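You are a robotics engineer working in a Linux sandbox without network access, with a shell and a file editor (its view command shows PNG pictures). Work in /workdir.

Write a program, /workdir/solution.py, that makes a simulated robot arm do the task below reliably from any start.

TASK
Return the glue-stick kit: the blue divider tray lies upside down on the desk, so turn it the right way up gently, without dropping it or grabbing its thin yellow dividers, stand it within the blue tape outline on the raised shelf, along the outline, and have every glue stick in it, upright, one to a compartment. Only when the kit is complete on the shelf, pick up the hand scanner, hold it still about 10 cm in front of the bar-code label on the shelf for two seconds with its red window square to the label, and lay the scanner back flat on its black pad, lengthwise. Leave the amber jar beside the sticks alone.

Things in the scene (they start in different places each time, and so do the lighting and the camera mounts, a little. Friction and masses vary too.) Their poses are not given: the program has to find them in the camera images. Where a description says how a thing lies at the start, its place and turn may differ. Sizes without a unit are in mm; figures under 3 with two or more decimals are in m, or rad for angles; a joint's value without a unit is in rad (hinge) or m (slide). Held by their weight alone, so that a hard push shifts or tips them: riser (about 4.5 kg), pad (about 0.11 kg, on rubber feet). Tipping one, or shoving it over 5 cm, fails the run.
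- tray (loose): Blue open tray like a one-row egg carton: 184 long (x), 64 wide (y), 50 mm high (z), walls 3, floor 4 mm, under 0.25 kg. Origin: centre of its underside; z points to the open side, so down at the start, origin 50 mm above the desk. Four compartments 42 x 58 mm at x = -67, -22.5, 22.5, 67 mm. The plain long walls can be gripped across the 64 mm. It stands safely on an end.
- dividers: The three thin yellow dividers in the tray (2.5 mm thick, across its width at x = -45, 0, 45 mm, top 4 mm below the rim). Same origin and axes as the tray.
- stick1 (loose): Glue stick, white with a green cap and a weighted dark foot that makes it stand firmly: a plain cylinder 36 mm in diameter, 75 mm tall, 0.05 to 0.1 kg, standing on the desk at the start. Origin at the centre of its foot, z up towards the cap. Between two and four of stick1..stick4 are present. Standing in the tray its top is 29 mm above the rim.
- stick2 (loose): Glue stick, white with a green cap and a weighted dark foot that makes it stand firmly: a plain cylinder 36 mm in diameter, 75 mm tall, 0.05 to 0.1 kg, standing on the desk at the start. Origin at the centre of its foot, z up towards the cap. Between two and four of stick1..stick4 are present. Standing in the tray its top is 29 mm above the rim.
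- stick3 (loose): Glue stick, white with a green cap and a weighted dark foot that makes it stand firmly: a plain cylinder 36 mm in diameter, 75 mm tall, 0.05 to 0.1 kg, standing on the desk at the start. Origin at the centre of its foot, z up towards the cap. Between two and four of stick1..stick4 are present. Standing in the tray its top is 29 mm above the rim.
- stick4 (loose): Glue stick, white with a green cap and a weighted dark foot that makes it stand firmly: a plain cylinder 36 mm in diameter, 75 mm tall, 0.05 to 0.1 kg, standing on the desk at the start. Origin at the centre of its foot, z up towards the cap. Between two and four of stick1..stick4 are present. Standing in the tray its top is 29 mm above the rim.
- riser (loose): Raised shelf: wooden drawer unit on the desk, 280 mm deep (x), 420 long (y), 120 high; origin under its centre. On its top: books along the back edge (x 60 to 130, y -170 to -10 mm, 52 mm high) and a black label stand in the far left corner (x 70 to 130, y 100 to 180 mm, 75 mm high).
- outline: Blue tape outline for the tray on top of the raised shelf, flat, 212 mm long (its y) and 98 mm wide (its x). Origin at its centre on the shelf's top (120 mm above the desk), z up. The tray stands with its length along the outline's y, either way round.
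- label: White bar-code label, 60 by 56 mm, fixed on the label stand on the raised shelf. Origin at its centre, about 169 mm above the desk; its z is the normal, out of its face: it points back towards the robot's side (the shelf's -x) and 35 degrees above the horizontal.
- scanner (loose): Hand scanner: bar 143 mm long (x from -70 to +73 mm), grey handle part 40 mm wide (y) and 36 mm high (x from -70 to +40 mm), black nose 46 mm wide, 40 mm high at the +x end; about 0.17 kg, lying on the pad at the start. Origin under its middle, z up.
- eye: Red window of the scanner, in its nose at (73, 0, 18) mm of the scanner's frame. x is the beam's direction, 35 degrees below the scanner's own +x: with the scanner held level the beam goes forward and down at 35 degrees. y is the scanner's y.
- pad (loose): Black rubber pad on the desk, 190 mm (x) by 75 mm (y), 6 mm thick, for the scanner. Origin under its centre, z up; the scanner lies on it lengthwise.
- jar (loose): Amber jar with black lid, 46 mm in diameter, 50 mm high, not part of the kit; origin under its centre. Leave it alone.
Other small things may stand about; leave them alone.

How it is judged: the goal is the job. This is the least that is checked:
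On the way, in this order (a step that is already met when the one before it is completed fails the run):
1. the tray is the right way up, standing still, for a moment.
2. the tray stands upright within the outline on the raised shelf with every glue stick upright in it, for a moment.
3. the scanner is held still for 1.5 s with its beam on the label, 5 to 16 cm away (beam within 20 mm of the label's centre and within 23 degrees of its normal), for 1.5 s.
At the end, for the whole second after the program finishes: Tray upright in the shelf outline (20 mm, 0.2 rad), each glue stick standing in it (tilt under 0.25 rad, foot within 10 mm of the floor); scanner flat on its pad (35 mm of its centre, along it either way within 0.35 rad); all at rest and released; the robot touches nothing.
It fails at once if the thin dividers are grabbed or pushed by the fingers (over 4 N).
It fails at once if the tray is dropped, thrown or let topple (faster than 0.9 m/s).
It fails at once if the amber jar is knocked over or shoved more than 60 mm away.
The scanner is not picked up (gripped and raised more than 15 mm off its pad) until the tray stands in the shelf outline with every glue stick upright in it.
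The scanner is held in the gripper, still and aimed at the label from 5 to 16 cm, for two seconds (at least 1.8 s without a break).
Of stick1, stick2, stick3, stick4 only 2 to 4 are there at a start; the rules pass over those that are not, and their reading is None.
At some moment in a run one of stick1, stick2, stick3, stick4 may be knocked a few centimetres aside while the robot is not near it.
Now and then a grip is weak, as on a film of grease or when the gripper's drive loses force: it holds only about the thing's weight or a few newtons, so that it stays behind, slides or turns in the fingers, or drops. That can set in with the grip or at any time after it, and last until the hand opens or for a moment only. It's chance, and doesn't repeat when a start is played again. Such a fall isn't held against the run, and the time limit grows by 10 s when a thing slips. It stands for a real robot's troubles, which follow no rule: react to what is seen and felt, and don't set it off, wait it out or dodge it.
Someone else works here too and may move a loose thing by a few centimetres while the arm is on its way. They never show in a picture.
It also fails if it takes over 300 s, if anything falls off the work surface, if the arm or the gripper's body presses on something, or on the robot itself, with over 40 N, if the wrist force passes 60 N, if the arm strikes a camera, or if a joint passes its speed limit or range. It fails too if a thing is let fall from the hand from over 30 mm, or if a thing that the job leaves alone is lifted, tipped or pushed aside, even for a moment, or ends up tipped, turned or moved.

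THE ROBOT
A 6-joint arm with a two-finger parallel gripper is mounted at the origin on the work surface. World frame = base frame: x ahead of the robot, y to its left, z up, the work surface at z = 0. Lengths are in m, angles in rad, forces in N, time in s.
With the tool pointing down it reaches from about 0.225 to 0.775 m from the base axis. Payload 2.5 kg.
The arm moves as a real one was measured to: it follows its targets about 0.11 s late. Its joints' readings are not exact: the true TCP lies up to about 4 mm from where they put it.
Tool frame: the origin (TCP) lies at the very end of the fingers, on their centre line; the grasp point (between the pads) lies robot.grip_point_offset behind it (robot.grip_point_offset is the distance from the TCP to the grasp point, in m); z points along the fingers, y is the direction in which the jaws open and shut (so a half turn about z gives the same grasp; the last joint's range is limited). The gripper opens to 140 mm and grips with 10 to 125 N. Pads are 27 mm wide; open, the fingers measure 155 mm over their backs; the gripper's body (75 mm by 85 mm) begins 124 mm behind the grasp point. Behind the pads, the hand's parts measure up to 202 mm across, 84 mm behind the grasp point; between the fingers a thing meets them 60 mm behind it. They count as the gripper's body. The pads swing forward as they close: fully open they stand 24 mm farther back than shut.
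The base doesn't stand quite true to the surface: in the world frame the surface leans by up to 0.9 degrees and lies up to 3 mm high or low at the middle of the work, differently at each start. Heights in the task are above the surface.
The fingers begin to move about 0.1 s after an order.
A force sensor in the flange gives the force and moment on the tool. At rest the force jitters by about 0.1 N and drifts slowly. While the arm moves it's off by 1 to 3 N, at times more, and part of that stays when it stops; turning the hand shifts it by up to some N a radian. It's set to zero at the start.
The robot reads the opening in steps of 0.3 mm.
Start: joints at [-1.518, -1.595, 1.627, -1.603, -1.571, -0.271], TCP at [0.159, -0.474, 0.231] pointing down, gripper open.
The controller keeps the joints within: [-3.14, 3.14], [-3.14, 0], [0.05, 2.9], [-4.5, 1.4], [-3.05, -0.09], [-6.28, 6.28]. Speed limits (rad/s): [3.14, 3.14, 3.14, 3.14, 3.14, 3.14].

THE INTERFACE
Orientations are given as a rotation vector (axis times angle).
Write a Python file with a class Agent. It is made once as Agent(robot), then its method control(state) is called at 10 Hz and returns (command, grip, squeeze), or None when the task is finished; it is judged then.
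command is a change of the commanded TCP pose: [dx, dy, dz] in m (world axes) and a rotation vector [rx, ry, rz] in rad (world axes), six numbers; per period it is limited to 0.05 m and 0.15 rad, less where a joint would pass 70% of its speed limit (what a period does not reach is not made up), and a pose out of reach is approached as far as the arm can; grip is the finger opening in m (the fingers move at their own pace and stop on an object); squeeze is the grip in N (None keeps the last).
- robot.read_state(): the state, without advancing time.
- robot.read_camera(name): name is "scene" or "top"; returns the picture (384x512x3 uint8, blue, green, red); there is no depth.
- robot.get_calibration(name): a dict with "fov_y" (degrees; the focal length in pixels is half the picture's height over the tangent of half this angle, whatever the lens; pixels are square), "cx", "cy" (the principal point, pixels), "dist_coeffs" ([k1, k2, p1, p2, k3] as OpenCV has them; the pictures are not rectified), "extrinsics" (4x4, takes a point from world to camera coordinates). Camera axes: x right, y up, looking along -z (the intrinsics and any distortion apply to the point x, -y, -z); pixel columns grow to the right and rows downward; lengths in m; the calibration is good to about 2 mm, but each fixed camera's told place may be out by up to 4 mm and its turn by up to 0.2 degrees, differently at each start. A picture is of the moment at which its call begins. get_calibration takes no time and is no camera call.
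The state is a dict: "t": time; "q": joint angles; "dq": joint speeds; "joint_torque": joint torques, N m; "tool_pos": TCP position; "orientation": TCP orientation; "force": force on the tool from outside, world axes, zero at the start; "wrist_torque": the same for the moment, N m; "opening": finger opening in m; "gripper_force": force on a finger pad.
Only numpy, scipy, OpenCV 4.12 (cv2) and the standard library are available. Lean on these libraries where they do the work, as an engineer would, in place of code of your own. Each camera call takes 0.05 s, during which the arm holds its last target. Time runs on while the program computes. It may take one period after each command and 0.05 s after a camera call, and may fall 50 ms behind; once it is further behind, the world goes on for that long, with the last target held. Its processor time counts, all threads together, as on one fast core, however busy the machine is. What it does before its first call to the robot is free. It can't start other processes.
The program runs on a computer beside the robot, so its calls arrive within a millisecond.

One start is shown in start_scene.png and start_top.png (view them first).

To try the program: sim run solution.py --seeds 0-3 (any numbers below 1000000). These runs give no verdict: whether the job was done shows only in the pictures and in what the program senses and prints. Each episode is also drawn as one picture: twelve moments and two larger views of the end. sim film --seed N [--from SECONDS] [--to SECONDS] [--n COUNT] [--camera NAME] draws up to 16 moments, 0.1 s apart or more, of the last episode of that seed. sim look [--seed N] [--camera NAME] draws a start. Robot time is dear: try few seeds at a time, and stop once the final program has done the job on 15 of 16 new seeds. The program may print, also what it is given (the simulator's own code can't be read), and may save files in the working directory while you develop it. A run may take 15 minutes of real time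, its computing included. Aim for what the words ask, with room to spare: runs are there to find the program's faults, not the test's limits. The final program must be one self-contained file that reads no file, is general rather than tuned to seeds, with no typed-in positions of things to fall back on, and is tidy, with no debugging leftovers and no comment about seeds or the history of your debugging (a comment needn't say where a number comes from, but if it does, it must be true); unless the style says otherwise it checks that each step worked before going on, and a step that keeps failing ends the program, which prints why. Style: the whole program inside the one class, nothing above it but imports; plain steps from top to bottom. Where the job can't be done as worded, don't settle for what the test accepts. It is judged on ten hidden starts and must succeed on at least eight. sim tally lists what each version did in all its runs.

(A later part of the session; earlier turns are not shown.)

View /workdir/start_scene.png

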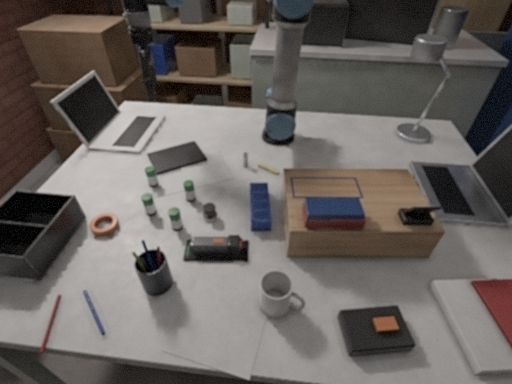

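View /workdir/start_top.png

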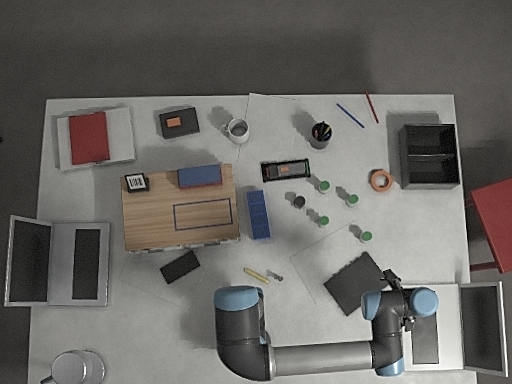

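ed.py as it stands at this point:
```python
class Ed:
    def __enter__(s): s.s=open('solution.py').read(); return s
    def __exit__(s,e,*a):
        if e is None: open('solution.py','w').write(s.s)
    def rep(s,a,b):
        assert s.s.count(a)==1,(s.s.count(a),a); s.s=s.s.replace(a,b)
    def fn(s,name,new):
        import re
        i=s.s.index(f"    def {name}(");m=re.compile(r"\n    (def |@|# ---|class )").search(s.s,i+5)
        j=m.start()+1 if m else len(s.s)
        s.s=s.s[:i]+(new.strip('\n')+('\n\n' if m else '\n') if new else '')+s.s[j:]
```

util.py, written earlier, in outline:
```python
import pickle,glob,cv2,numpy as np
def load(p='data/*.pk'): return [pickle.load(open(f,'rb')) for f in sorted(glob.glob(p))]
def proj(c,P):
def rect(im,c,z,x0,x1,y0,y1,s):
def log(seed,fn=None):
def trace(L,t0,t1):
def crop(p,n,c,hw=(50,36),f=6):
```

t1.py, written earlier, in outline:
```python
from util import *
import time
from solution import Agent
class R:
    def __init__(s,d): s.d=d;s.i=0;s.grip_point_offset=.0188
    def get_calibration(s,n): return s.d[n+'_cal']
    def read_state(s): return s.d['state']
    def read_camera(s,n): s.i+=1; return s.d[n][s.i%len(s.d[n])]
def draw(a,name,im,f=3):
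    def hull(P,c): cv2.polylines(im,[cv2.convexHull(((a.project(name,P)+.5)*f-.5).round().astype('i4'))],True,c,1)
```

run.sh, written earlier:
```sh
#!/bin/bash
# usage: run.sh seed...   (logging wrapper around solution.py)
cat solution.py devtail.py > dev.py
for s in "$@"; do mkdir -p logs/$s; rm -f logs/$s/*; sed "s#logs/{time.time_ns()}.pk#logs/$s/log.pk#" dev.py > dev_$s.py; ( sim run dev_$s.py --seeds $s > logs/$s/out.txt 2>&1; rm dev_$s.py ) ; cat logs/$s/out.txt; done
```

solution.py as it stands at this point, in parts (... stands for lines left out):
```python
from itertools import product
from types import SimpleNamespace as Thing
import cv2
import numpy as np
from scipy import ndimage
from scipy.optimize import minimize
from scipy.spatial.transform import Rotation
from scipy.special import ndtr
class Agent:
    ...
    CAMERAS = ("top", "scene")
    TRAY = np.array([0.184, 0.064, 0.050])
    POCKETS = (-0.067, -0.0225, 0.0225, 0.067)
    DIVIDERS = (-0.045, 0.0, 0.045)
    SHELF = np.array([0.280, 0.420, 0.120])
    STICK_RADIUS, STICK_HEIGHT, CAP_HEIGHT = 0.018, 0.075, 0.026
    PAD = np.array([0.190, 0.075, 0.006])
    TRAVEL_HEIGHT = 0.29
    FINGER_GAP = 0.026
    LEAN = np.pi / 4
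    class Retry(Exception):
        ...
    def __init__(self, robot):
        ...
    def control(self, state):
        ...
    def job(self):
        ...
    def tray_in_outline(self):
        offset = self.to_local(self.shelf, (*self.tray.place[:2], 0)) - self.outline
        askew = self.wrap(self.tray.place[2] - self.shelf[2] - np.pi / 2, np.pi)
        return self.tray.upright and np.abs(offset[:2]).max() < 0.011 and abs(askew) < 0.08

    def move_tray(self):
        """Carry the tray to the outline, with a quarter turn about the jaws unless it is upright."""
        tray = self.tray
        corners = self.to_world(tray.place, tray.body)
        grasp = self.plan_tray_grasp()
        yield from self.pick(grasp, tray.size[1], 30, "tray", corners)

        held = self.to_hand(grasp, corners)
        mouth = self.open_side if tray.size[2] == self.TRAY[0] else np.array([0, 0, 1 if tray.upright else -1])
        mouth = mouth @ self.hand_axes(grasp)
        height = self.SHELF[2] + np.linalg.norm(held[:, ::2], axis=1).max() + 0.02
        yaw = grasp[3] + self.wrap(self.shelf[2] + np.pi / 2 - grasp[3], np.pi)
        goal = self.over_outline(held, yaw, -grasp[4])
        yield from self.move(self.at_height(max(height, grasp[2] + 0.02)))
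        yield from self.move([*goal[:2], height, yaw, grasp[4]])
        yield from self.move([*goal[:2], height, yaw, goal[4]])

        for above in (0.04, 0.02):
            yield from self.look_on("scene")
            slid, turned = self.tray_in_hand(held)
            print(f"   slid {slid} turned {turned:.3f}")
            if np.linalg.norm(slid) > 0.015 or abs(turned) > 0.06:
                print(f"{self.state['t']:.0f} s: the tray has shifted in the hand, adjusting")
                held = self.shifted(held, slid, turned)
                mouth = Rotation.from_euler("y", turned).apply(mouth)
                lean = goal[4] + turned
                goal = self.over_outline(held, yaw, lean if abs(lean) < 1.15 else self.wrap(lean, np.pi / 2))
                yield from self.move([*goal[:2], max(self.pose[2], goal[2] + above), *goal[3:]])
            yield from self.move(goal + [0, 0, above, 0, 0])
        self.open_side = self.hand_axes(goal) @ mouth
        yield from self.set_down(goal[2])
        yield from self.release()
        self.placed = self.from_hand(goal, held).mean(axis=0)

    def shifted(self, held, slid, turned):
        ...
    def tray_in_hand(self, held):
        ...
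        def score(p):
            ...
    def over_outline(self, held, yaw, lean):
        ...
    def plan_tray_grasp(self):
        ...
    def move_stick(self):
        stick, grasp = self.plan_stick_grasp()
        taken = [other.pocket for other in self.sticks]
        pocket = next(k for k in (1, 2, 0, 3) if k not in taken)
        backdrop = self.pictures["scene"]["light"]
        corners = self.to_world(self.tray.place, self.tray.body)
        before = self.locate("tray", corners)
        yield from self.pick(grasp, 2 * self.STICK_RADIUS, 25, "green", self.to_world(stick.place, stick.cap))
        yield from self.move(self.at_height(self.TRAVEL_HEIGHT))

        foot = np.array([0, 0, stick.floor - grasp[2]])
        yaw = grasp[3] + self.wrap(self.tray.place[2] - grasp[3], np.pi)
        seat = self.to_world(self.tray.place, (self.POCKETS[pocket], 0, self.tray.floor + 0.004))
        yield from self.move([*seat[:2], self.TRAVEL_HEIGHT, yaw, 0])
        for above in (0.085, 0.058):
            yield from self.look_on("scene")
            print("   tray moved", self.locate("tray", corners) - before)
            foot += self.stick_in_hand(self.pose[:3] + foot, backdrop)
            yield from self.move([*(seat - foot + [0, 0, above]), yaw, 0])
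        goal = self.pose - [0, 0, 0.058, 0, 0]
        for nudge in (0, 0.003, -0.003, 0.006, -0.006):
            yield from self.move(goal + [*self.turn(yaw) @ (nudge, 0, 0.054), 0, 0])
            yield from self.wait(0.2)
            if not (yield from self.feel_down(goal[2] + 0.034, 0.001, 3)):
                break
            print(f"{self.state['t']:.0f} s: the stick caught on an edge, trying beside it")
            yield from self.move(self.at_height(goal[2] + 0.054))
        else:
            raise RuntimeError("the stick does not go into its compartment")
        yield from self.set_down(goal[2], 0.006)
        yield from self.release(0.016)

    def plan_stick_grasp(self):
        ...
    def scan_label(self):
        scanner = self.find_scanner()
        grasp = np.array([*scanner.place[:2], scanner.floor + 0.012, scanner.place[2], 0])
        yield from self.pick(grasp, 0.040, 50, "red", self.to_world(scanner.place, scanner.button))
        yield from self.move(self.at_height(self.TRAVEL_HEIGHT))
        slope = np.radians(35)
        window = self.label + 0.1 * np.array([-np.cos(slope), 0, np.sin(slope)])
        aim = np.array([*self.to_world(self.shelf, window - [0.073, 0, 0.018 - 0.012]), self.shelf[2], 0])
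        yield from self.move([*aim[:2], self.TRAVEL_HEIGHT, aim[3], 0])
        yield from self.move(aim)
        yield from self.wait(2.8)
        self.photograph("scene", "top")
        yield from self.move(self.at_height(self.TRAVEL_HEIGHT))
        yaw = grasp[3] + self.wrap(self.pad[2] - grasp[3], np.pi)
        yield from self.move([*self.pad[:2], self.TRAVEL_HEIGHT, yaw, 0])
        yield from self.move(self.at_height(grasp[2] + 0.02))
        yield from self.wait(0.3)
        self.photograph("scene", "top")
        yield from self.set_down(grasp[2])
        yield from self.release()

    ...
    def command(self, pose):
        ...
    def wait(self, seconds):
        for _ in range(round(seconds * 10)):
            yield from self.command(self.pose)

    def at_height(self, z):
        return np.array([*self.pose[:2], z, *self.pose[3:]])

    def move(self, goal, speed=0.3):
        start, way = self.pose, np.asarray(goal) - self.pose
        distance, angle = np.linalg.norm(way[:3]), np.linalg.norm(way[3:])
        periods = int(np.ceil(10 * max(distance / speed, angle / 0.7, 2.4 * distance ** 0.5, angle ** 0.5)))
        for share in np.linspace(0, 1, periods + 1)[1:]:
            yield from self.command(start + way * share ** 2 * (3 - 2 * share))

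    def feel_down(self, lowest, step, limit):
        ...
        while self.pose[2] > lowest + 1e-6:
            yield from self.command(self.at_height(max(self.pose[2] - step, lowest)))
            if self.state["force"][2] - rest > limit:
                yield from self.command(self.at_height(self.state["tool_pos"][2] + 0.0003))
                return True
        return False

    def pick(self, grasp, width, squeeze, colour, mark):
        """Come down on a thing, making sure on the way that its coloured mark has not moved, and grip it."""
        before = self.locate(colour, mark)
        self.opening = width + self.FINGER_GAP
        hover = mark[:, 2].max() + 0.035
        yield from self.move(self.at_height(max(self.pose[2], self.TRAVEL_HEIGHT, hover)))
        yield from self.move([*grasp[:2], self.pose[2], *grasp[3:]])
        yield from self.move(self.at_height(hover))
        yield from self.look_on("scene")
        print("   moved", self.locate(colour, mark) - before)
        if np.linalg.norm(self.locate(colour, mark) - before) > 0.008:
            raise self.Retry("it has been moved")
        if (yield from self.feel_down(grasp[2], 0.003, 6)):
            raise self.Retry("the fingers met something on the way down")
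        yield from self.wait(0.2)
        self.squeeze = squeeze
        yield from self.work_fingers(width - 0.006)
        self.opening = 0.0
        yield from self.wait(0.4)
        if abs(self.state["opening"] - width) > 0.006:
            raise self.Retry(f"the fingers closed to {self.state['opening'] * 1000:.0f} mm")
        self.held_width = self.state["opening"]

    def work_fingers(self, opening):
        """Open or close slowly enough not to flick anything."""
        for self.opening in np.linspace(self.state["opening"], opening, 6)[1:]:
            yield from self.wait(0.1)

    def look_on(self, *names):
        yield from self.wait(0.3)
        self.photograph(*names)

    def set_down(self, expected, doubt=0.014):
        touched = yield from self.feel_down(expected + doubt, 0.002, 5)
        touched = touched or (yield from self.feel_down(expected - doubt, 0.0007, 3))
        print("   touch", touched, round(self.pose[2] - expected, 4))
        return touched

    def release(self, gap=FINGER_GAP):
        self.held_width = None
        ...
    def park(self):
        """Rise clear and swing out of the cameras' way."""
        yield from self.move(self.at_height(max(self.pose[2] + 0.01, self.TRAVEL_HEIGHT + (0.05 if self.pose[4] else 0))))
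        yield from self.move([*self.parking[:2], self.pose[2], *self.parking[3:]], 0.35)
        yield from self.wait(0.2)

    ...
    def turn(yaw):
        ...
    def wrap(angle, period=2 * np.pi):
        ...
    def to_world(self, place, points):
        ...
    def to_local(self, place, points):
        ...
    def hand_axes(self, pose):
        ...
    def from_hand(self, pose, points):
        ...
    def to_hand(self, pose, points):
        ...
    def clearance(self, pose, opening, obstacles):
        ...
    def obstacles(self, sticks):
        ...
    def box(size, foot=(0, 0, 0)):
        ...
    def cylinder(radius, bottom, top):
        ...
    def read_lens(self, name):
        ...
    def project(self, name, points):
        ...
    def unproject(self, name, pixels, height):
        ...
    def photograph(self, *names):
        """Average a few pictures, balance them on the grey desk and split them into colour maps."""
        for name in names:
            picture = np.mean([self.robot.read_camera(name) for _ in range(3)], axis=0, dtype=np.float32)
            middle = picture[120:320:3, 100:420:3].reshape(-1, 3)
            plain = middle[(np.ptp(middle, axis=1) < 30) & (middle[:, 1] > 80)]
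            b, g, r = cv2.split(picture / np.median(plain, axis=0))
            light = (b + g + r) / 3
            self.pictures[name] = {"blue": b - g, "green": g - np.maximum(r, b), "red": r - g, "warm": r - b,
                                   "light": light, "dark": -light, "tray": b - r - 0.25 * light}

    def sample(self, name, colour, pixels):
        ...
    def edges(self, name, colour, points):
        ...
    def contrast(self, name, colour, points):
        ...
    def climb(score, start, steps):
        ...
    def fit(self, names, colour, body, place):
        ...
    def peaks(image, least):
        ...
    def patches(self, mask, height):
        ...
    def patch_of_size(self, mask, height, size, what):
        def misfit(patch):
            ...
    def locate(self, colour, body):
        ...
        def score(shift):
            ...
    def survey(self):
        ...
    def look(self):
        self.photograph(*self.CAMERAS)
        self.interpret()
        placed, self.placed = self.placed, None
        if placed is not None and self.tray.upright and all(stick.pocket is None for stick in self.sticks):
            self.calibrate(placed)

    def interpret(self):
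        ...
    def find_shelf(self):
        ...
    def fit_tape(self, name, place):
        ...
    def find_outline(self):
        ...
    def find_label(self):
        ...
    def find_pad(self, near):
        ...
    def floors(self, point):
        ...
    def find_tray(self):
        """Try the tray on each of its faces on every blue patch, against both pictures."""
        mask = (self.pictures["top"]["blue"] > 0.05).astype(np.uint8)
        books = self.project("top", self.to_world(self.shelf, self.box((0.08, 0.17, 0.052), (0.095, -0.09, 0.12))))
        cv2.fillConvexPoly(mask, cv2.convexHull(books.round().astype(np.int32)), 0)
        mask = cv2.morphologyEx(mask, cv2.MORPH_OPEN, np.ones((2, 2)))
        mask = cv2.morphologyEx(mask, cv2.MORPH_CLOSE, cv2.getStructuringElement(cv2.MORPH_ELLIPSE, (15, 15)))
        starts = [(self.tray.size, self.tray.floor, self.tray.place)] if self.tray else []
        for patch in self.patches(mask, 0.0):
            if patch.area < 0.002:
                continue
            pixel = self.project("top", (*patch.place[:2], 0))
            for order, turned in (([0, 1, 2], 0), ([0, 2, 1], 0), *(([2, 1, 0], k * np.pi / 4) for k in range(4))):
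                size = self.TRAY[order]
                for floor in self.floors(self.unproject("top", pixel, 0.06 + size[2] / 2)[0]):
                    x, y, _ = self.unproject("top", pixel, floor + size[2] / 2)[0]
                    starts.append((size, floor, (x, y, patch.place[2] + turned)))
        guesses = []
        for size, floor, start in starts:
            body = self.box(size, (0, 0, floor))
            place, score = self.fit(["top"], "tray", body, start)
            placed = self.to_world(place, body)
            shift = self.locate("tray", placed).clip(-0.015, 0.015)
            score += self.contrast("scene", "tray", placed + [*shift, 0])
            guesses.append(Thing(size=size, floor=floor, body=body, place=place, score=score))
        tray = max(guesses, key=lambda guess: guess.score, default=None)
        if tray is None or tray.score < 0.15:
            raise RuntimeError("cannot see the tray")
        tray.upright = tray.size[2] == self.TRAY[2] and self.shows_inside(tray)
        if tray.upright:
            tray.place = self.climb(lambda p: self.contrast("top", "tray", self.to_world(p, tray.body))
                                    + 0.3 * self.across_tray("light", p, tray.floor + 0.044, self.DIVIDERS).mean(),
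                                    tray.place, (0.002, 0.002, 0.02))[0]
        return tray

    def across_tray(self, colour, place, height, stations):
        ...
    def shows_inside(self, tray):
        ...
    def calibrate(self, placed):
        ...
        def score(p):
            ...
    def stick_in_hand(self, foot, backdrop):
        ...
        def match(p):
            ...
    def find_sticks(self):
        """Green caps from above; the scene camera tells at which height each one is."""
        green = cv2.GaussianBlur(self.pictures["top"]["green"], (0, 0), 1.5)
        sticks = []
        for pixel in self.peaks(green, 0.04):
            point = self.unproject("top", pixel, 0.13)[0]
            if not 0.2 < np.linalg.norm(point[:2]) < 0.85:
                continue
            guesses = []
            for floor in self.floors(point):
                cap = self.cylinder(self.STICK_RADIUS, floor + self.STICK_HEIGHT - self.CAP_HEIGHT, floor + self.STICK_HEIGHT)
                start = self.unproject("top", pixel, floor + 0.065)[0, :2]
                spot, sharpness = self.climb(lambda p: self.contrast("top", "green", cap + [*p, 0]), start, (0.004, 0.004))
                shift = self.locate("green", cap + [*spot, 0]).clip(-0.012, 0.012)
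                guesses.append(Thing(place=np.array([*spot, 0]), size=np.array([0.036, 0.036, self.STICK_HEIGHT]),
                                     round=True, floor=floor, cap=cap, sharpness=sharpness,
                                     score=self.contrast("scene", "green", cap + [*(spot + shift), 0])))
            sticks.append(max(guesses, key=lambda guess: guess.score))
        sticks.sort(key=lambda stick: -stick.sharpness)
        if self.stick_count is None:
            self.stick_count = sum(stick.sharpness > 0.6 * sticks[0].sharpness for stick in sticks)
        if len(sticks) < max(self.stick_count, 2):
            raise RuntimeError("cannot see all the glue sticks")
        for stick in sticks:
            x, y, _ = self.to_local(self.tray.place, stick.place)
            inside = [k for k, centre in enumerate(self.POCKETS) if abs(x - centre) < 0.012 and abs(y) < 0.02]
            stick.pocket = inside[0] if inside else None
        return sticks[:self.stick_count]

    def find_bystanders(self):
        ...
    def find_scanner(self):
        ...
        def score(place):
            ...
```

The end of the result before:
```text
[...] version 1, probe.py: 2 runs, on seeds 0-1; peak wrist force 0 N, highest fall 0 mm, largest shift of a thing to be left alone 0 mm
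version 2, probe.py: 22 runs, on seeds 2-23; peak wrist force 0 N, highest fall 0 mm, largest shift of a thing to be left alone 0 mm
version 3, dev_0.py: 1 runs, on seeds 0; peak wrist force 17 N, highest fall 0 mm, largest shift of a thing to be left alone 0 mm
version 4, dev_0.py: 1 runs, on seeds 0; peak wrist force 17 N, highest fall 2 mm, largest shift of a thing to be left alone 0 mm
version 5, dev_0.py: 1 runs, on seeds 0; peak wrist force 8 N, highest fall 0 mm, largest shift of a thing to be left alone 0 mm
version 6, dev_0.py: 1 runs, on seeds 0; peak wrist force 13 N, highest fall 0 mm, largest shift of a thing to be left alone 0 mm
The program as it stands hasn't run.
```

```bash
cd /workdir; python3 - <<'E'
from ed import Ed
with Ed() as e:
    e.rep('"tray": b - r - 0.25 * light','"cool": b - r')
    e.s=e.s.replace('"tray"','"cool"')
    i=e.s.index("        if tray.upright:\n            tray.place = self.climb");j=e.s.index("        return tray\n",i)
    e.s=e.s[:i]+e.s[j:]
    e.rep("tray.score < 0.15","tray.score < 0.13")
    e.rep("np.abs(offset[:2]).max() < 0.011","np.abs(offset[:2]).max() < 0.012")
    e.rep('''        if placed is not None and self.tray.upright and all(stick.pocket is None for stick in self.sticks):
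            self.calibrate(placed)
''','''        if placed is not None and all(stick.pocket is None for stick in self.sticks):
            self.calibrate_top(placed)
            if self.tray.upright:
                self.calibrate_scene()
''')
    e.fn('calibrate','''
    def calibrate_top(self, placed):
        """The jaws centred the tray that they set down, which shows the top camera's error in that direction."""
        across = self.turn(self.shelf[2])[:, 0]
        error = (placed[:2] - self.tray.place[:2]) @ across[:2]
        print(f"   top error {error:.4f}")
        if abs(error) < 0.015:
            self.lens["top"].centre += error * across
            self.interpret()

    def calibrate_scene(self):
        """Make the scene camera see the empty tray's dividers where the top camera puts them."""
        along, across, _ = self.turn(self.tray.place[2]).T
        toward = np.sign(across[:2] @ (self.lens["scene"].centre[:2] - self.tray.place[:2]))
        face = [(side, y * toward, self.tray.floor + z) for side in (-0.00125, 0.00125)
                for y, z in ((-0.029, 0.046), (0.024, 0.046), (-0.029, 0.0))]
        dividers = [self.to_world(self.tray.place, np.add(face, (x, 0, 0))) for x in self.DIVIDERS]

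        def score(p):
            return sum(self.contrast("scene", colour, divider + along * p[0] + [0, 0, p[1]])
                       for divider in dividers for colour in ("light", "warm"))

        start = max(product(np.arange(-3, 4) * 0.004, repeat=2), key=score)
        (sideways, up), sc = self.climb(score, start, (0.002, 0.002))
        print(f"   scene error {sideways:.4f} {up:.4f} {sc:.2f}")
        self.lens["scene"].centre -= along * sideways + [0, 0, up]
''')
    i=e.s.index("            if np.linalg.norm(slid) > 0.015");j=e.s.index("        self.open_side = self.hand_axes")
    e.s=e.s[:i]+'''            if np.linalg.norm(slid) > 0.015 or abs(turned) > 0.06:
                print(f"{self.state['t']:.0f} s: the tray has shifted in the hand, adjusting")
            else:
                level = (self.turn(yaw)[:, 0] @ self.hand_axes(self.pose))[::2]
                slid, turned = level * (slid @ level), 0.0
            held = self.shifted(held, slid, turned)
            mouth = Rotation.from_euler("y", turned).apply(mouth)
            lean = goal[4] + turned
            goal = self.over_outline(held, yaw, lean if abs(lean) < 1.15 else self.wrap(lean, np.pi / 2))
            if turned:
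                yield from self.move([*goal[:2], max(self.pose[2], goal[2] + above), *goal[3:]])
            yield from self.move(goal + [0, 0, above, 0, 0])
'''+e.s[j:]
    e.fn('pick','''
    def pick(self, grasp, width, squeeze, colour, mark):
        """Come down on a thing, making sure on the way that its coloured mark has not moved, and lift it a little."""
        before = self.locate(colour, mark)
        self.opening = width + self.FINGER_GAP
        hover = mark[:, 2].max() + 0.03
        yield from self.move(self.at_height(max(self.pose[2], self.TRAVEL_HEIGHT, hover)))
        yield from self.move([*grasp[:2], self.pose[2], *grasp[3:]])
        yield from self.move(self.at_height(hover))
        yield from self.look_on("scene")
        print("   moved", self.locate(colour, mark) - before)
        if np.linalg.norm(self.locate(colour, mark) - before) > 0.008:
            raise self.Retry("it has been moved")
        for _ in range(3):
            if (yield from self.feel_down(grasp[2], 0.003, 6)):
                raise self.Retry("the fingers met something on the way down")
            self.squeeze = squeeze
            yield from self.work_fingers(width - 0.006)
            self.opening = 0.0
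            yield from self.wait(0.3)
            if abs(self.state["opening"] - width) > 0.006:
                raise self.Retry(f"the fingers closed to {self.state['opening'] * 1000:.0f} mm")
            self.held_width = self.state["opening"]
            while self.grip_is_firm() and self.pose[2] < grasp[2] + 0.012:
                yield from self.command(self.at_height(self.pose[2] + 0.003))
            if self.grip_is_firm():
                return
            print(f"{self.state['t']:.0f} s: the grip is weak, setting down and gripping again")
            yield from self.feel_down(grasp[2], 0.0015, 4)
            yield from self.release()
        raise self.Retry("the grip stays weak")

    def grip_is_firm(self):
        return self.state["gripper_force"] > 0.6 * self.squeeze
''')
    e.rep("*self.parking[3:]], 0.35)","*self.parking[3:]])")
    e.rep("def move(self, goal, speed=0.3):","def move(self, goal):")
    e.rep("distance / speed","distance / 0.32")
    e.rep('''        yield from self.wait(0.2)

    # ------------------------------------------------------------ geo''','''        yield from self.wait(0.2)

    # ------------------------------------------------------------ geo''')
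    e.rep('''self.contrast("top", "green", cap + [*p, 0]), start''','''self.contrast("top", "green", lid + [*p, 0]), start''')
    e.rep('''                start = self.unproject("top", pixel, floor + 0.065)''','''                lid = self.cylinder(self.STICK_RADIUS, floor + 0.064, floor + self.STICK_HEIGHT)
                start = self.unproject("top", pixel, floor + 0.07)''')
    e.rep('''    def move(self, goal):
        start, way = self.pose, np.asarray(goal) - self.pose
''','''    def move(self, goal):
        start, way = self.pose, np.asarray(goal) - self.pose
''')
    e.rep('''        yield from self.wait(2.8)
        self.photograph("scene", "top")''','''        yield from self.look_on("scene", "top")
        yield from self.wait(2.5)''')
    e.rep('''        yield from self.move([*aim[:2], self.TRAVEL_HEIGHT, aim[3], 0])
''','''        yield from self.look_on("scene", "top")
        yield from self.move([*aim[:2], self.TRAVEL_HEIGHT, aim[3], 0])
''')
E
cat >> devtail.py <<'E'
    def command(s,pose):
        yield from Base.command(s,pose)
        w=bool(s.held_width) and s.state['gripper_force']<0.6*s.squeeze
        if w!=getattr(s,'_w',False) and s.held_width: print(f"   FORCE {s.state['t']:.1f} {s.state['gripper_force']:.1f} z={s.pose[2]:.3f}")
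        s._w=w
E
sed -i 's/; cat logs\/$s\/out.txt; done/ \& done; wait; for s in "$@"; do cat logs\/$s\/out.txt; done/; s/ ) *& done/ ) \& done/' run.sh; cat run.sh; time ./run.sh 0 9
```

```text
#!/bin/bash
# usage: run.sh seed...   (logging wrapper around solution.py)
cat solution.py devtail.py > dev.py
for s in "$@"; do mkdir -p logs/$s; rm -f logs/$s/*; sed "s#logs/{time.time_ns()}.pk#logs/$s/log.pk#" dev.py > dev_$s.py; ( sim run dev_$s.py --seeds $s > logs/$s/out.txt 2>&1; rm dev_$s.py ) & done; wait; for s in "$@"; do cat logs/$s/out.txt; done
seed 0: ran (174.47 s, 7.47 s of it while the program computed)
  peaks (forces smoothed over 0.04 s; joint_speed as a share of its limit): {'wrist_N': 8.85, 'joint_speed': 0.54}; upsets: ['stick1 knocked at 52.8 s']
  printed:
      look 0 tray h0.05 fl0.0 [ 0.475 -0.137  0.429] off[-0.084 -0.32 ] y-0.05 s0.33 [None 0.00 [ 0.534 -0.443] 0.11 0.07] [None 0.00 [ 0.611 -0.253] 0.11 0.07] [None 0.00 [ 0.542 -0.26 ] 0.11 0.07] [None 0.00 [ 0.473 -0.316] 0.10 0.08]
       moved [-0.002 -0.002]
       slid [ 0.001 -0.005] turned -0.002
       slid [ 0.003 -0.004] turned 0.006
       touch True 0.0051
       top error -0.0016
      look 24 tray h0.184 fl0.12 [0.516 0.195 1.725] off[0.001 0.003] y9.00 s0.36 [None 0.00 [ 0.532 -0.444] 0.11 0.07] [None 0.00 [ 0.609 -0.253] 0.11 0.07] [None 0.00 [ 0.54 -0.26] 0.11 0.06] [None 0.00 [ 0.471 -0.316] 0.10 0.07]
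       moved [0. 0.]
       slid [ 0.001 -0.008] turned 0.014
       slid [ 0.005 -0.004] turned 0.006
       touch True 0.0045
       top error -0.0042
       scene error 0.0031 0.0052 1.61
      look 50 tray h0.05 fl0.12 [ 0.514  0.197 -1.435] off[0.004 0.005] y0.12 s0.29 [None 0.00 [ 0.528 -0.444] 0.11 0.07] [None 0.00 [ 0.604 -0.253] 0.11 0.07] [None 0.00 [ 0.536 -0.261] 0.11 0.06] [None 0.00 [ 0.467 -0.317] 0.10 0.07]
       moved [ 0.001 -0.016]
    55 s, move_stick: it has been moved
      look 58 tray h0.05 fl0.12 [ 0.514  0.197 -1.435] off[0.005 0.005] y0.12 s0.29 [None 0.00 [ 0.46  -0.434] 0.12 0.07] [None 0.00 [ 0.605 -0.253] 0.11 0.06] [None 0.00 [ 0.536 -0.261] 0.11 0.06] [None 0.00 [ 0.467 -0.317] 0.10 0.07]
       moved [0. 0.]
       tray moved [-0.  0.]
       stick 0.0011 -0.0000 -0.34
       tray moved [ 0. -0.]
       stick 0.0007 -0.0015 -0.35
       touch True 0.0049
      look 78 tray h0.05 fl0.12 [ 0.514  0.197 -1.434] off[0.004 0.005] y0.08 s0.27 [1 0.12 [ 0.    -0.006] 0.12 0.09] [None 0.00 [ 0.604 -0.253] 0.11 0.06] [None 0.00 [ 0.536 -0.261] 0.11 0.06] [None 0.00 [ 0.467 -0.317] 0.10 0.07]
       moved [ 0.001 -0.001]
       tray moved [ 0.    -0.001]
       stick 0.0081 0.0030 -0.38
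       tray moved [ 0. -0.]
       stick 0.0003 -0.0031 -0.67
       touch True 0.0045
      look 99 tray h0.05 fl0.12 [ 0.514  0.197 -1.435] off[0.004 0.005] y0.05 s0.27 [1 0.12 [-0.001 -0.006] 0.11 0.08] [2 0.12 [ 0.001 -0.005] 0.11 0.08] [None 0.00 [ 0.536 -0.261] 0.11 0.07] [None 0.00 [ 0.467 -0.317] 0.10 0.07]
       moved [0.    0.001]
       tray moved [ 0. -0.]
       stick 0.0030 0.0023 -0.32
       tray moved [ 0. -0.]
       stick -0.0011 -0.0022 -0.28
       touch True 0.0051
      look 119 tray h0.05 fl0.12 [ 0.514  0.196 -1.435] off[0.004 0.005] y0.01 s0.24 [0 0.12 [-0.005 -0.007] 0.11 0.09] [2 0.12 [ 0.001 -0.006] 0.11 0.08] [None 0.00 [ 0.467 -0.317] 0.10 0.07] [1 0.12 [-0.    -0.006] 0.10 0.06]
       moved [ 0. -0.]
       tray moved [0.002 0.   ]
       stick -0.0052 -0.0010 -0.43
       tray moved [ 0.002 -0.   ]
       stick 0.0006 0.0000 -0.67
       touch True 0.0035
      look 139 tray h0.05 fl0.12 [ 0.514  0.195 -1.435] off[0.004 0.002] y-0.02 s0.23 [3 0.12 [-0.002 -0.005] 0.12 0.09] [0 0.12 [-0.007 -0.007] 0.11 0.09] [2 0.12 [-0.001 -0.005] 0.10 0.06] [1 0.12 [-0.002 -0.005] 0.10 0.06]
       moved [-0.     0.004]
    149 s: the grip is weak, setting down and gripping again
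       touch True 0.0008
      look 172 tray h0.05 fl0.12 [ 0.514  0.195 -1.434] off[0.004 0.003] y-0.02 s0.23 [3 0.12 [-0.002 -0.006] 0.12 0.09] [0 0.12 [-0.006 -0.007] 0.11 0.09] [2 0.12 [-0.001 -0.005] 0.10 0.06] [1 0.12 [-0.002 -0.006] 0.10 0.06]
    Finished at 172 s with 4 sticks in the tray.
seed 0 drawn, picture: /workdir/pics/film_29_0.png
1 run
seed 9: ran (129.63 s, 5.63 s of it while the program computed)
  peaks (forces smoothed over 0.04 s; joint_speed as a share of its limit): {'wrist_N': 11.31, 'joint_speed': 0.67}; upsets: ['tray was moved 22 mm at 4.7 s', 'stick2 knocked at 43.2 s']
  printed:
      look 0 tray h0.05 fl0.0 [ 0.53  -0.072  0.379] off[-0.021 -0.22 ] y-0.05 s0.36 [None 0.00 [ 0.49  -0.356] 0.14 0.09] [None 0.00 [ 0.598 -0.343] 0.13 0.07]
       moved [-0.02  -0.012]
    6 s, move_tray: it has been moved
      look 10 tray h0.05 fl0.0 [ 0.511 -0.082  0.376] off[-0.041 -0.228] y-0.04 s0.35 [None 0.00 [ 0.49  -0.356] 0.13 0.09] [None 0.00 [ 0.598 -0.343] 0.13 0.07]
       moved [-0.    -0.001]
       slid [ 0.01  -0.004] turned 0.020
       slid [ 0.006 -0.007] turned 0.020
       touch True -0.0075
       top error -0.0055
      look 33 tray h0.184 fl0.12 [0.535 0.151 1.693] off[0.005 0.003] y9.00 s0.32 [None 0.00 [ 0.485 -0.356] 0.13 0.09] [None 0.00 [ 0.593 -0.343] 0.13 0.07]
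       moved [-0.002 -0.   ]
       slid [ 0.005 -0.001] turned 0.003
       slid [ 0.007 -0.008] turned 0.002
       touch True -0.0044
       top error -0.0028
       scene error 0.0025 -0.0019 1.52
      look 56 tray h0.05 fl0.12 [ 0.53   0.153 -1.507] off[0.003 0.005] y0.11 s0.27 [None 0.00 [ 0.428 -0.312] 0.13 0.10] [None 0.00 [ 0.59  -0.344] 0.13 0.07]
       moved [-0. -0.]
       tray moved [ 0.001 -0.   ]
       stick 0.0022 0.0110 -0.89
       tray moved [ 0.001 -0.   ]
       stick 0.0005 -0.0033 -0.77
       touch True 0.0045
      look 77 tray h0.05 fl0.12 [ 0.53   0.153 -1.507] off[0.003 0.004] y0.07 s0.27 [1 0.12 [ 0.001 -0.006] 0.14 0.10] [None 0.00 [ 0.59  -0.344] 0.13 0.07]
       moved [ 0.    -0.001]
       tray moved [ 0. -0.]
       stick 0.0014 0.0085 -0.83
       tray moved [0. 0.]
       stick 0.0008 -0.0030 -0.94
       touch True 0.0046
      look 97 tray h0.05 fl0.12 [ 0.53   0.153 -1.507] off[0.003 0.005] y0.02 s0.26 [1 0.12 [-0.    -0.006] 0.13 0.09] [2 0.12 [ 0.001 -0.006] 0.13 0.09]
       moved [0.    0.001]
       touch True 0.0009
      look 128 tray h0.05 fl0.12 [ 0.53   0.153 -1.507] off[0.003 0.004] y0.02 s0.26 [1 0.12 [-0.001 -0.006] 0.13 0.09] [2 0.12 [ 0.001 -0.006] 0.13 0.09]
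    Finished at 128 s with 2 sticks in the tray.
seed 9 drawn, picture: /workdir/pics/film_30_9.png
1 run

real	3m23.862s
user	0m0.097s
sys	0m0.029s
```

```bash
cd /workdir; python3 -c "
from util import *
o=[]
for s in (0,9):
    L,P=log(s)
    o+=[crop(p,n,p['pose'][:3]+[0,0,.01],(40,30),7) for p in P if 'scan_label' in p['who'] for n in ('scene','top') ]
    dq=np.array([l['dq'] for l in L]);i=np.abs(dq).argmax(0);print([(round(L[k]['t'],1),float(dq[k,j].round(2))) for j,k in enumerate(i)], np.array([l['q'] for l in L]).min(0), np.array([l['q'] for l in L]).max(0),L[-1]['tool_pos']-L[-1]['cmd'][:3])
grid(o,3)
"
```

View /tmp/a.png

View /workdir/pics/film_29_0.png

```text
[(117.9, -1.39), (117.4, -0.59), (54.0, 0.91), (54.1, -0.77), (13.6, 1.01), (80.1, 1.69)] [-1.5183   -2.169708  0.6372   -2.040936 -2.29104  -2.180412] [ 0.539952 -0.952128  1.816176 -0.765168 -0.874992  2.17716 ] [ 1.63182198e-05  1.99254156e-05 -1.75398552e-05]
[(31.8, -2.03), (31.3, -0.97), (31.1, 0.93), (3.9, -1.11), (45.5, -1.01), (31.7, -2.08)] [-1.5183   -2.0412    0.791352 -2.938512 -2.298888 -1.861284] [ 0.439032 -0.996156  2.577348 -0.902964 -0.786804  2.064672] [ 2.22740643e-05  1.67425877e-05 -1.74488063e-05]
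```

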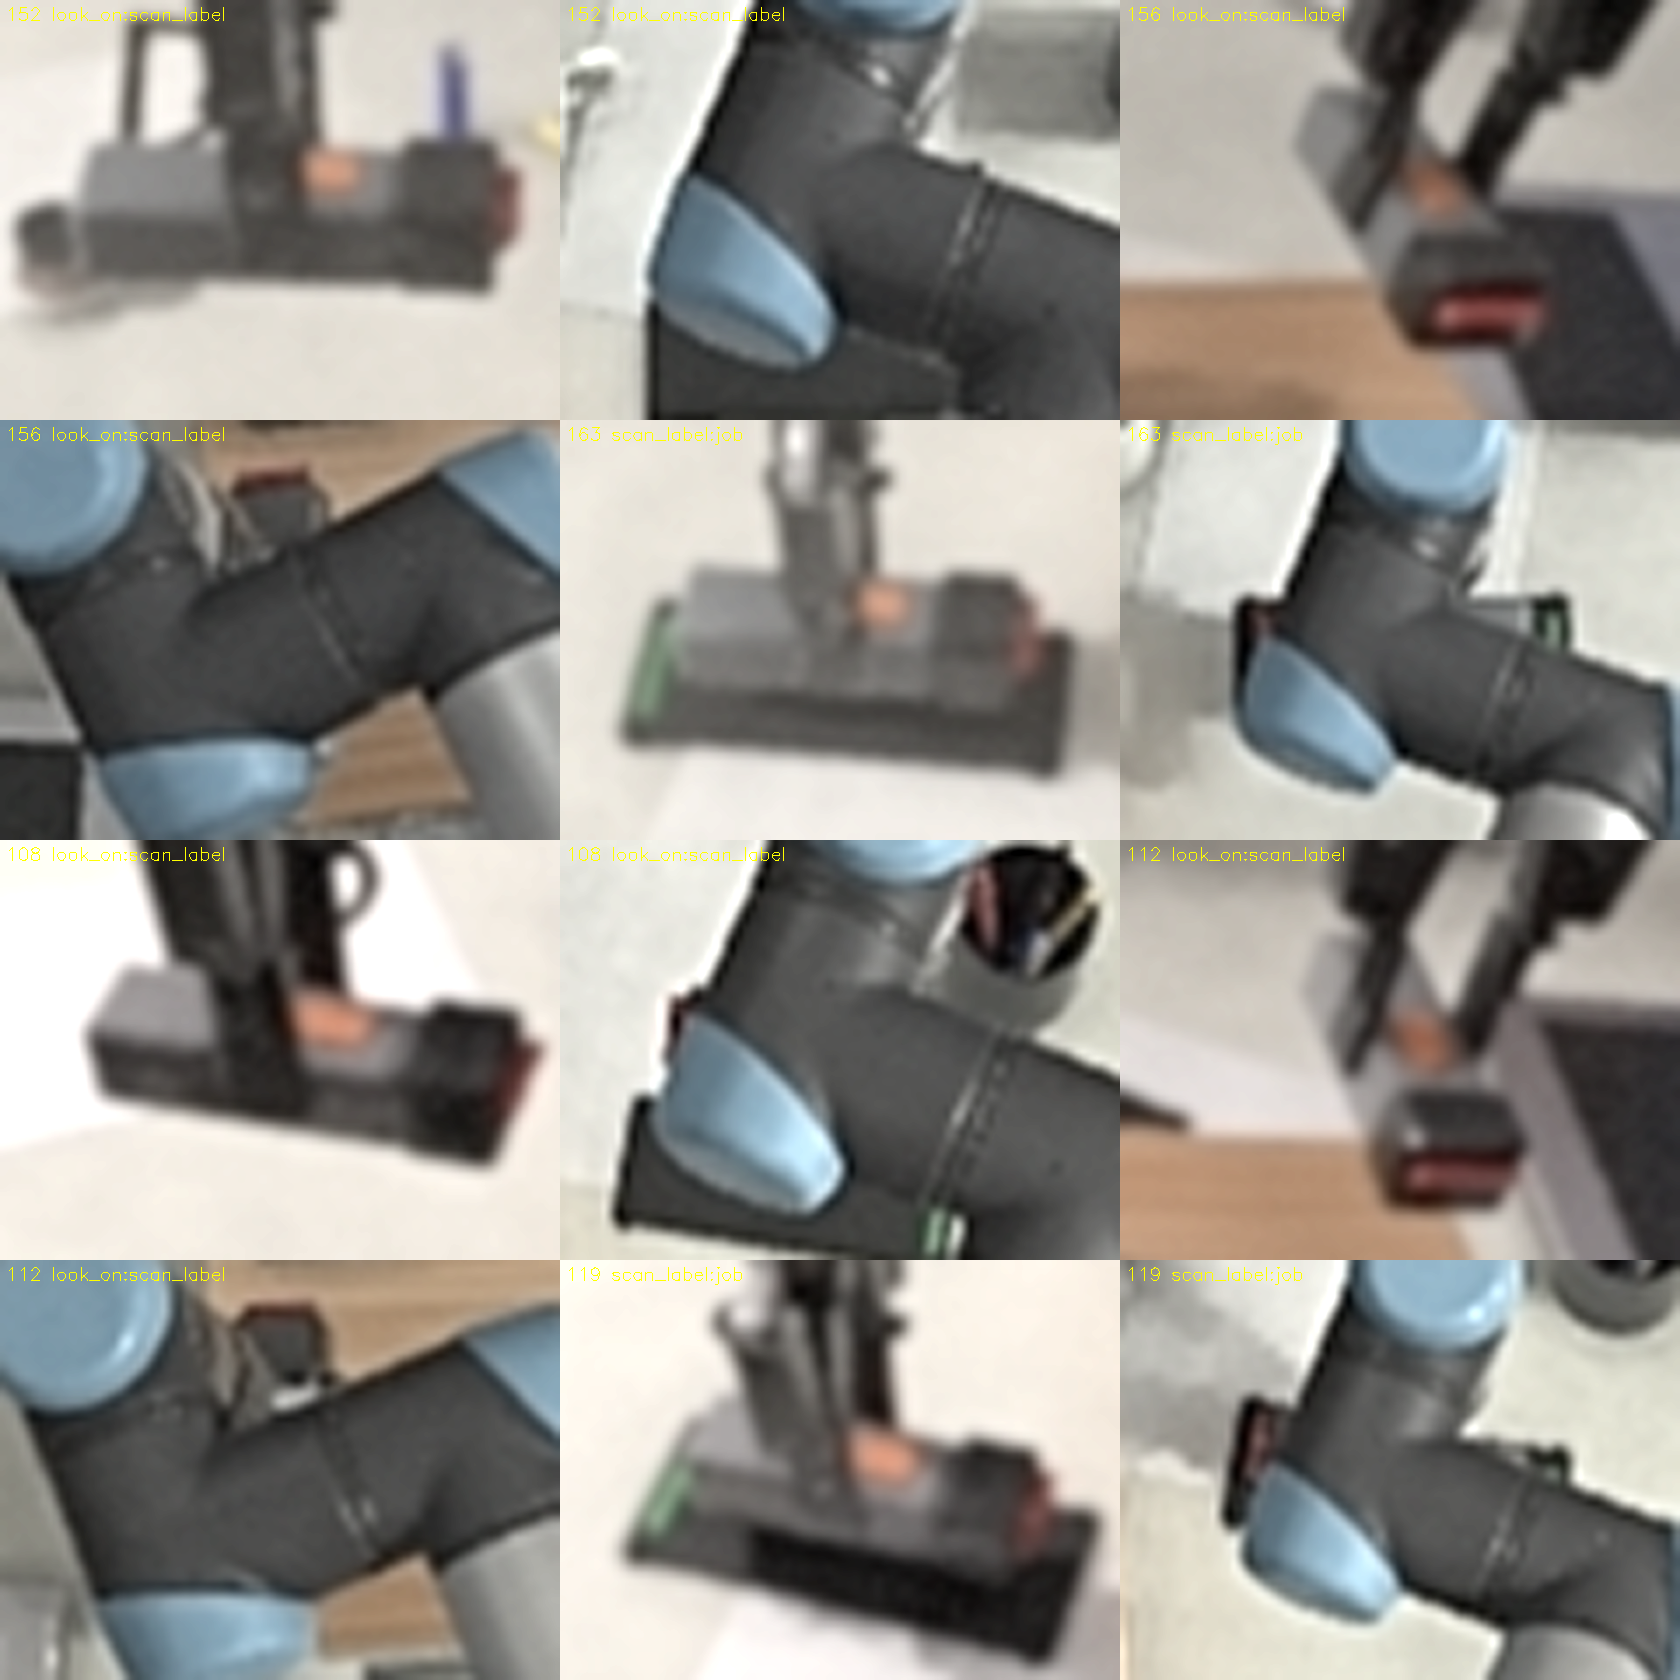

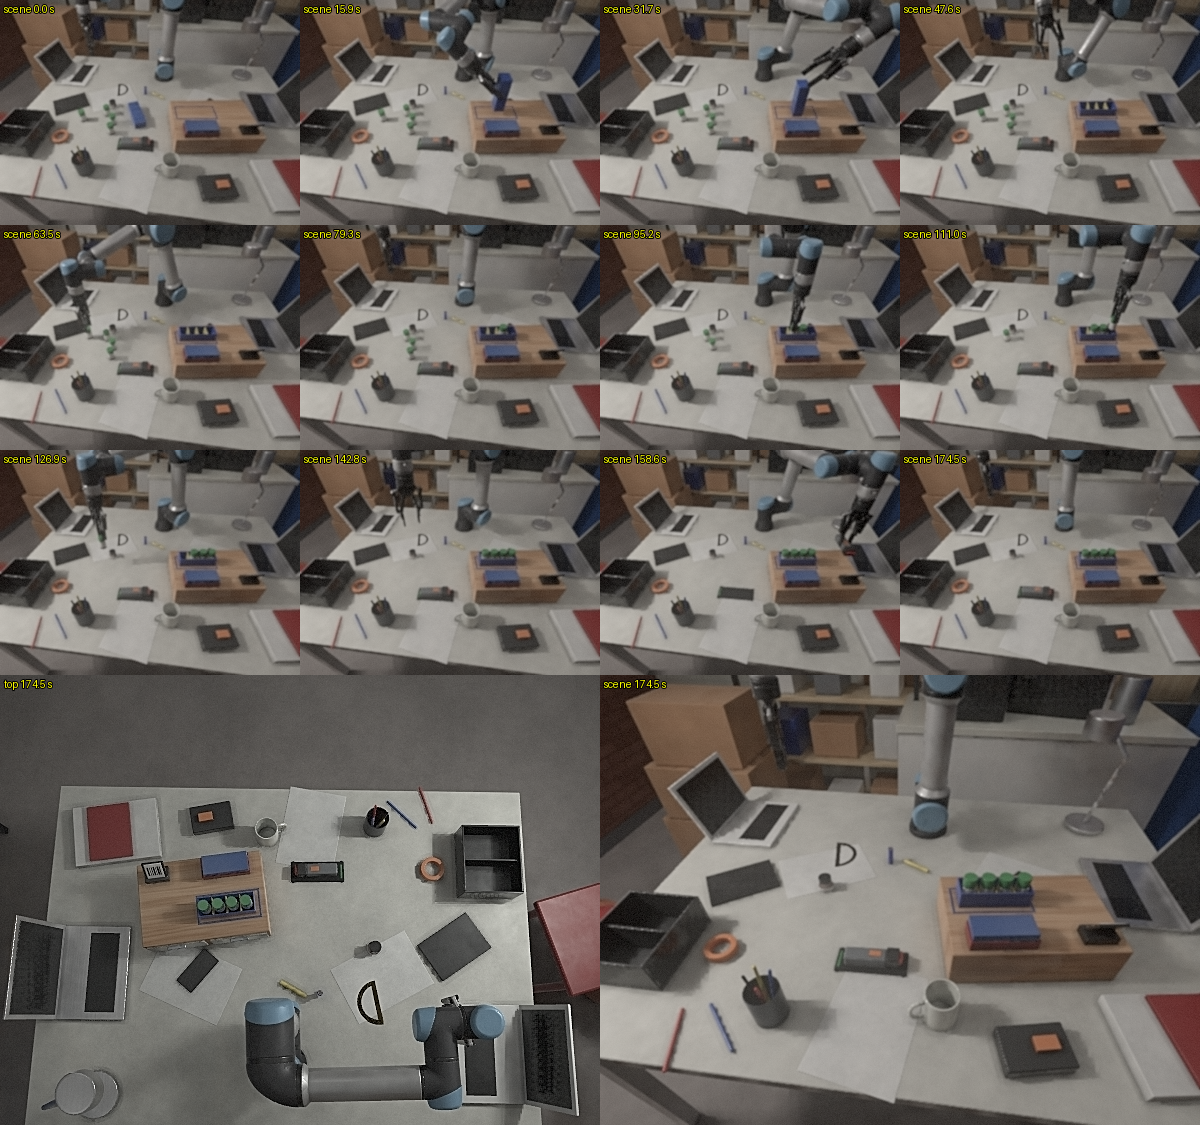

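```bash
cd /workdir; cat > t5.py <<'E'
from t1 import *
o=[]
for s in (0,9):
    L,P=log(s)
    Q=[p for p in P if p['who']=='look_on:move_stick'][-4:]
    o+=[crop(p,'scene',p['pose'][:3]-[0,0,.05],(22,20),10) for p in Q]
    p=P[-1];o+=[crop(p,'top',[*p['know']['tray'].place[:2],.17],(36,20),10)[:,k:k+440] for k in (0,280)]+[crop(p,'scene',[*p['know']['tray'].place[:2],.17],(36,20),10)[:,k:k+440] for k in (0,280)]
    for p in P:
        if 'scan_label' in p['who']:
            a=at(p);g=np.array([0,0,.012,0,0])
            parts=[a.to_hand(g,a.box((.03,.02,0),(.015,0,.037))),a.to_hand(g,a.box((.006,.036,.01),(.075,0,.016)))]
            r=[]
            for b in parts:
                f=lambda q:a.contrast('scene','red',a.from_hand(a.pose,b)+[0,q[0],q[1]])
                x,sc=a.climb(f,(0,0),(.003,.003));r+=[(x*1000).round(1),round(sc,2)]
            print(s,round(p['t']),r)
grid(o,4)
E
python3 t5.py
```

View /tmp/a.png

```text
0 152 [array([ 2.1, -0.2]), np.float64(0.07), array([3.7, 5.1]), np.float64(0.05)]
0 156 [array([-0.5,  2.1]), np.float64(0.07), array([1.1, 5.3]), np.float64(0.12)]
0 163 [array([ 3.9, -1.1]), np.float64(0.08), array([ 4.7, -0.8]), np.float64(0.04)]
9 108 [array([6.2, 2.6]), np.float64(0.1), array([6.4, 5.4]), np.float64(0.07)]
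9 112 [array([1.7, 3.8]), np.float64(0.08), array([1.9, 7. ]), np.float64(0.08)]
9 119 [array([4.8, 3.2]), np.float64(0.1), array([7.7, 4.7]), np.float64(0.06)]
```

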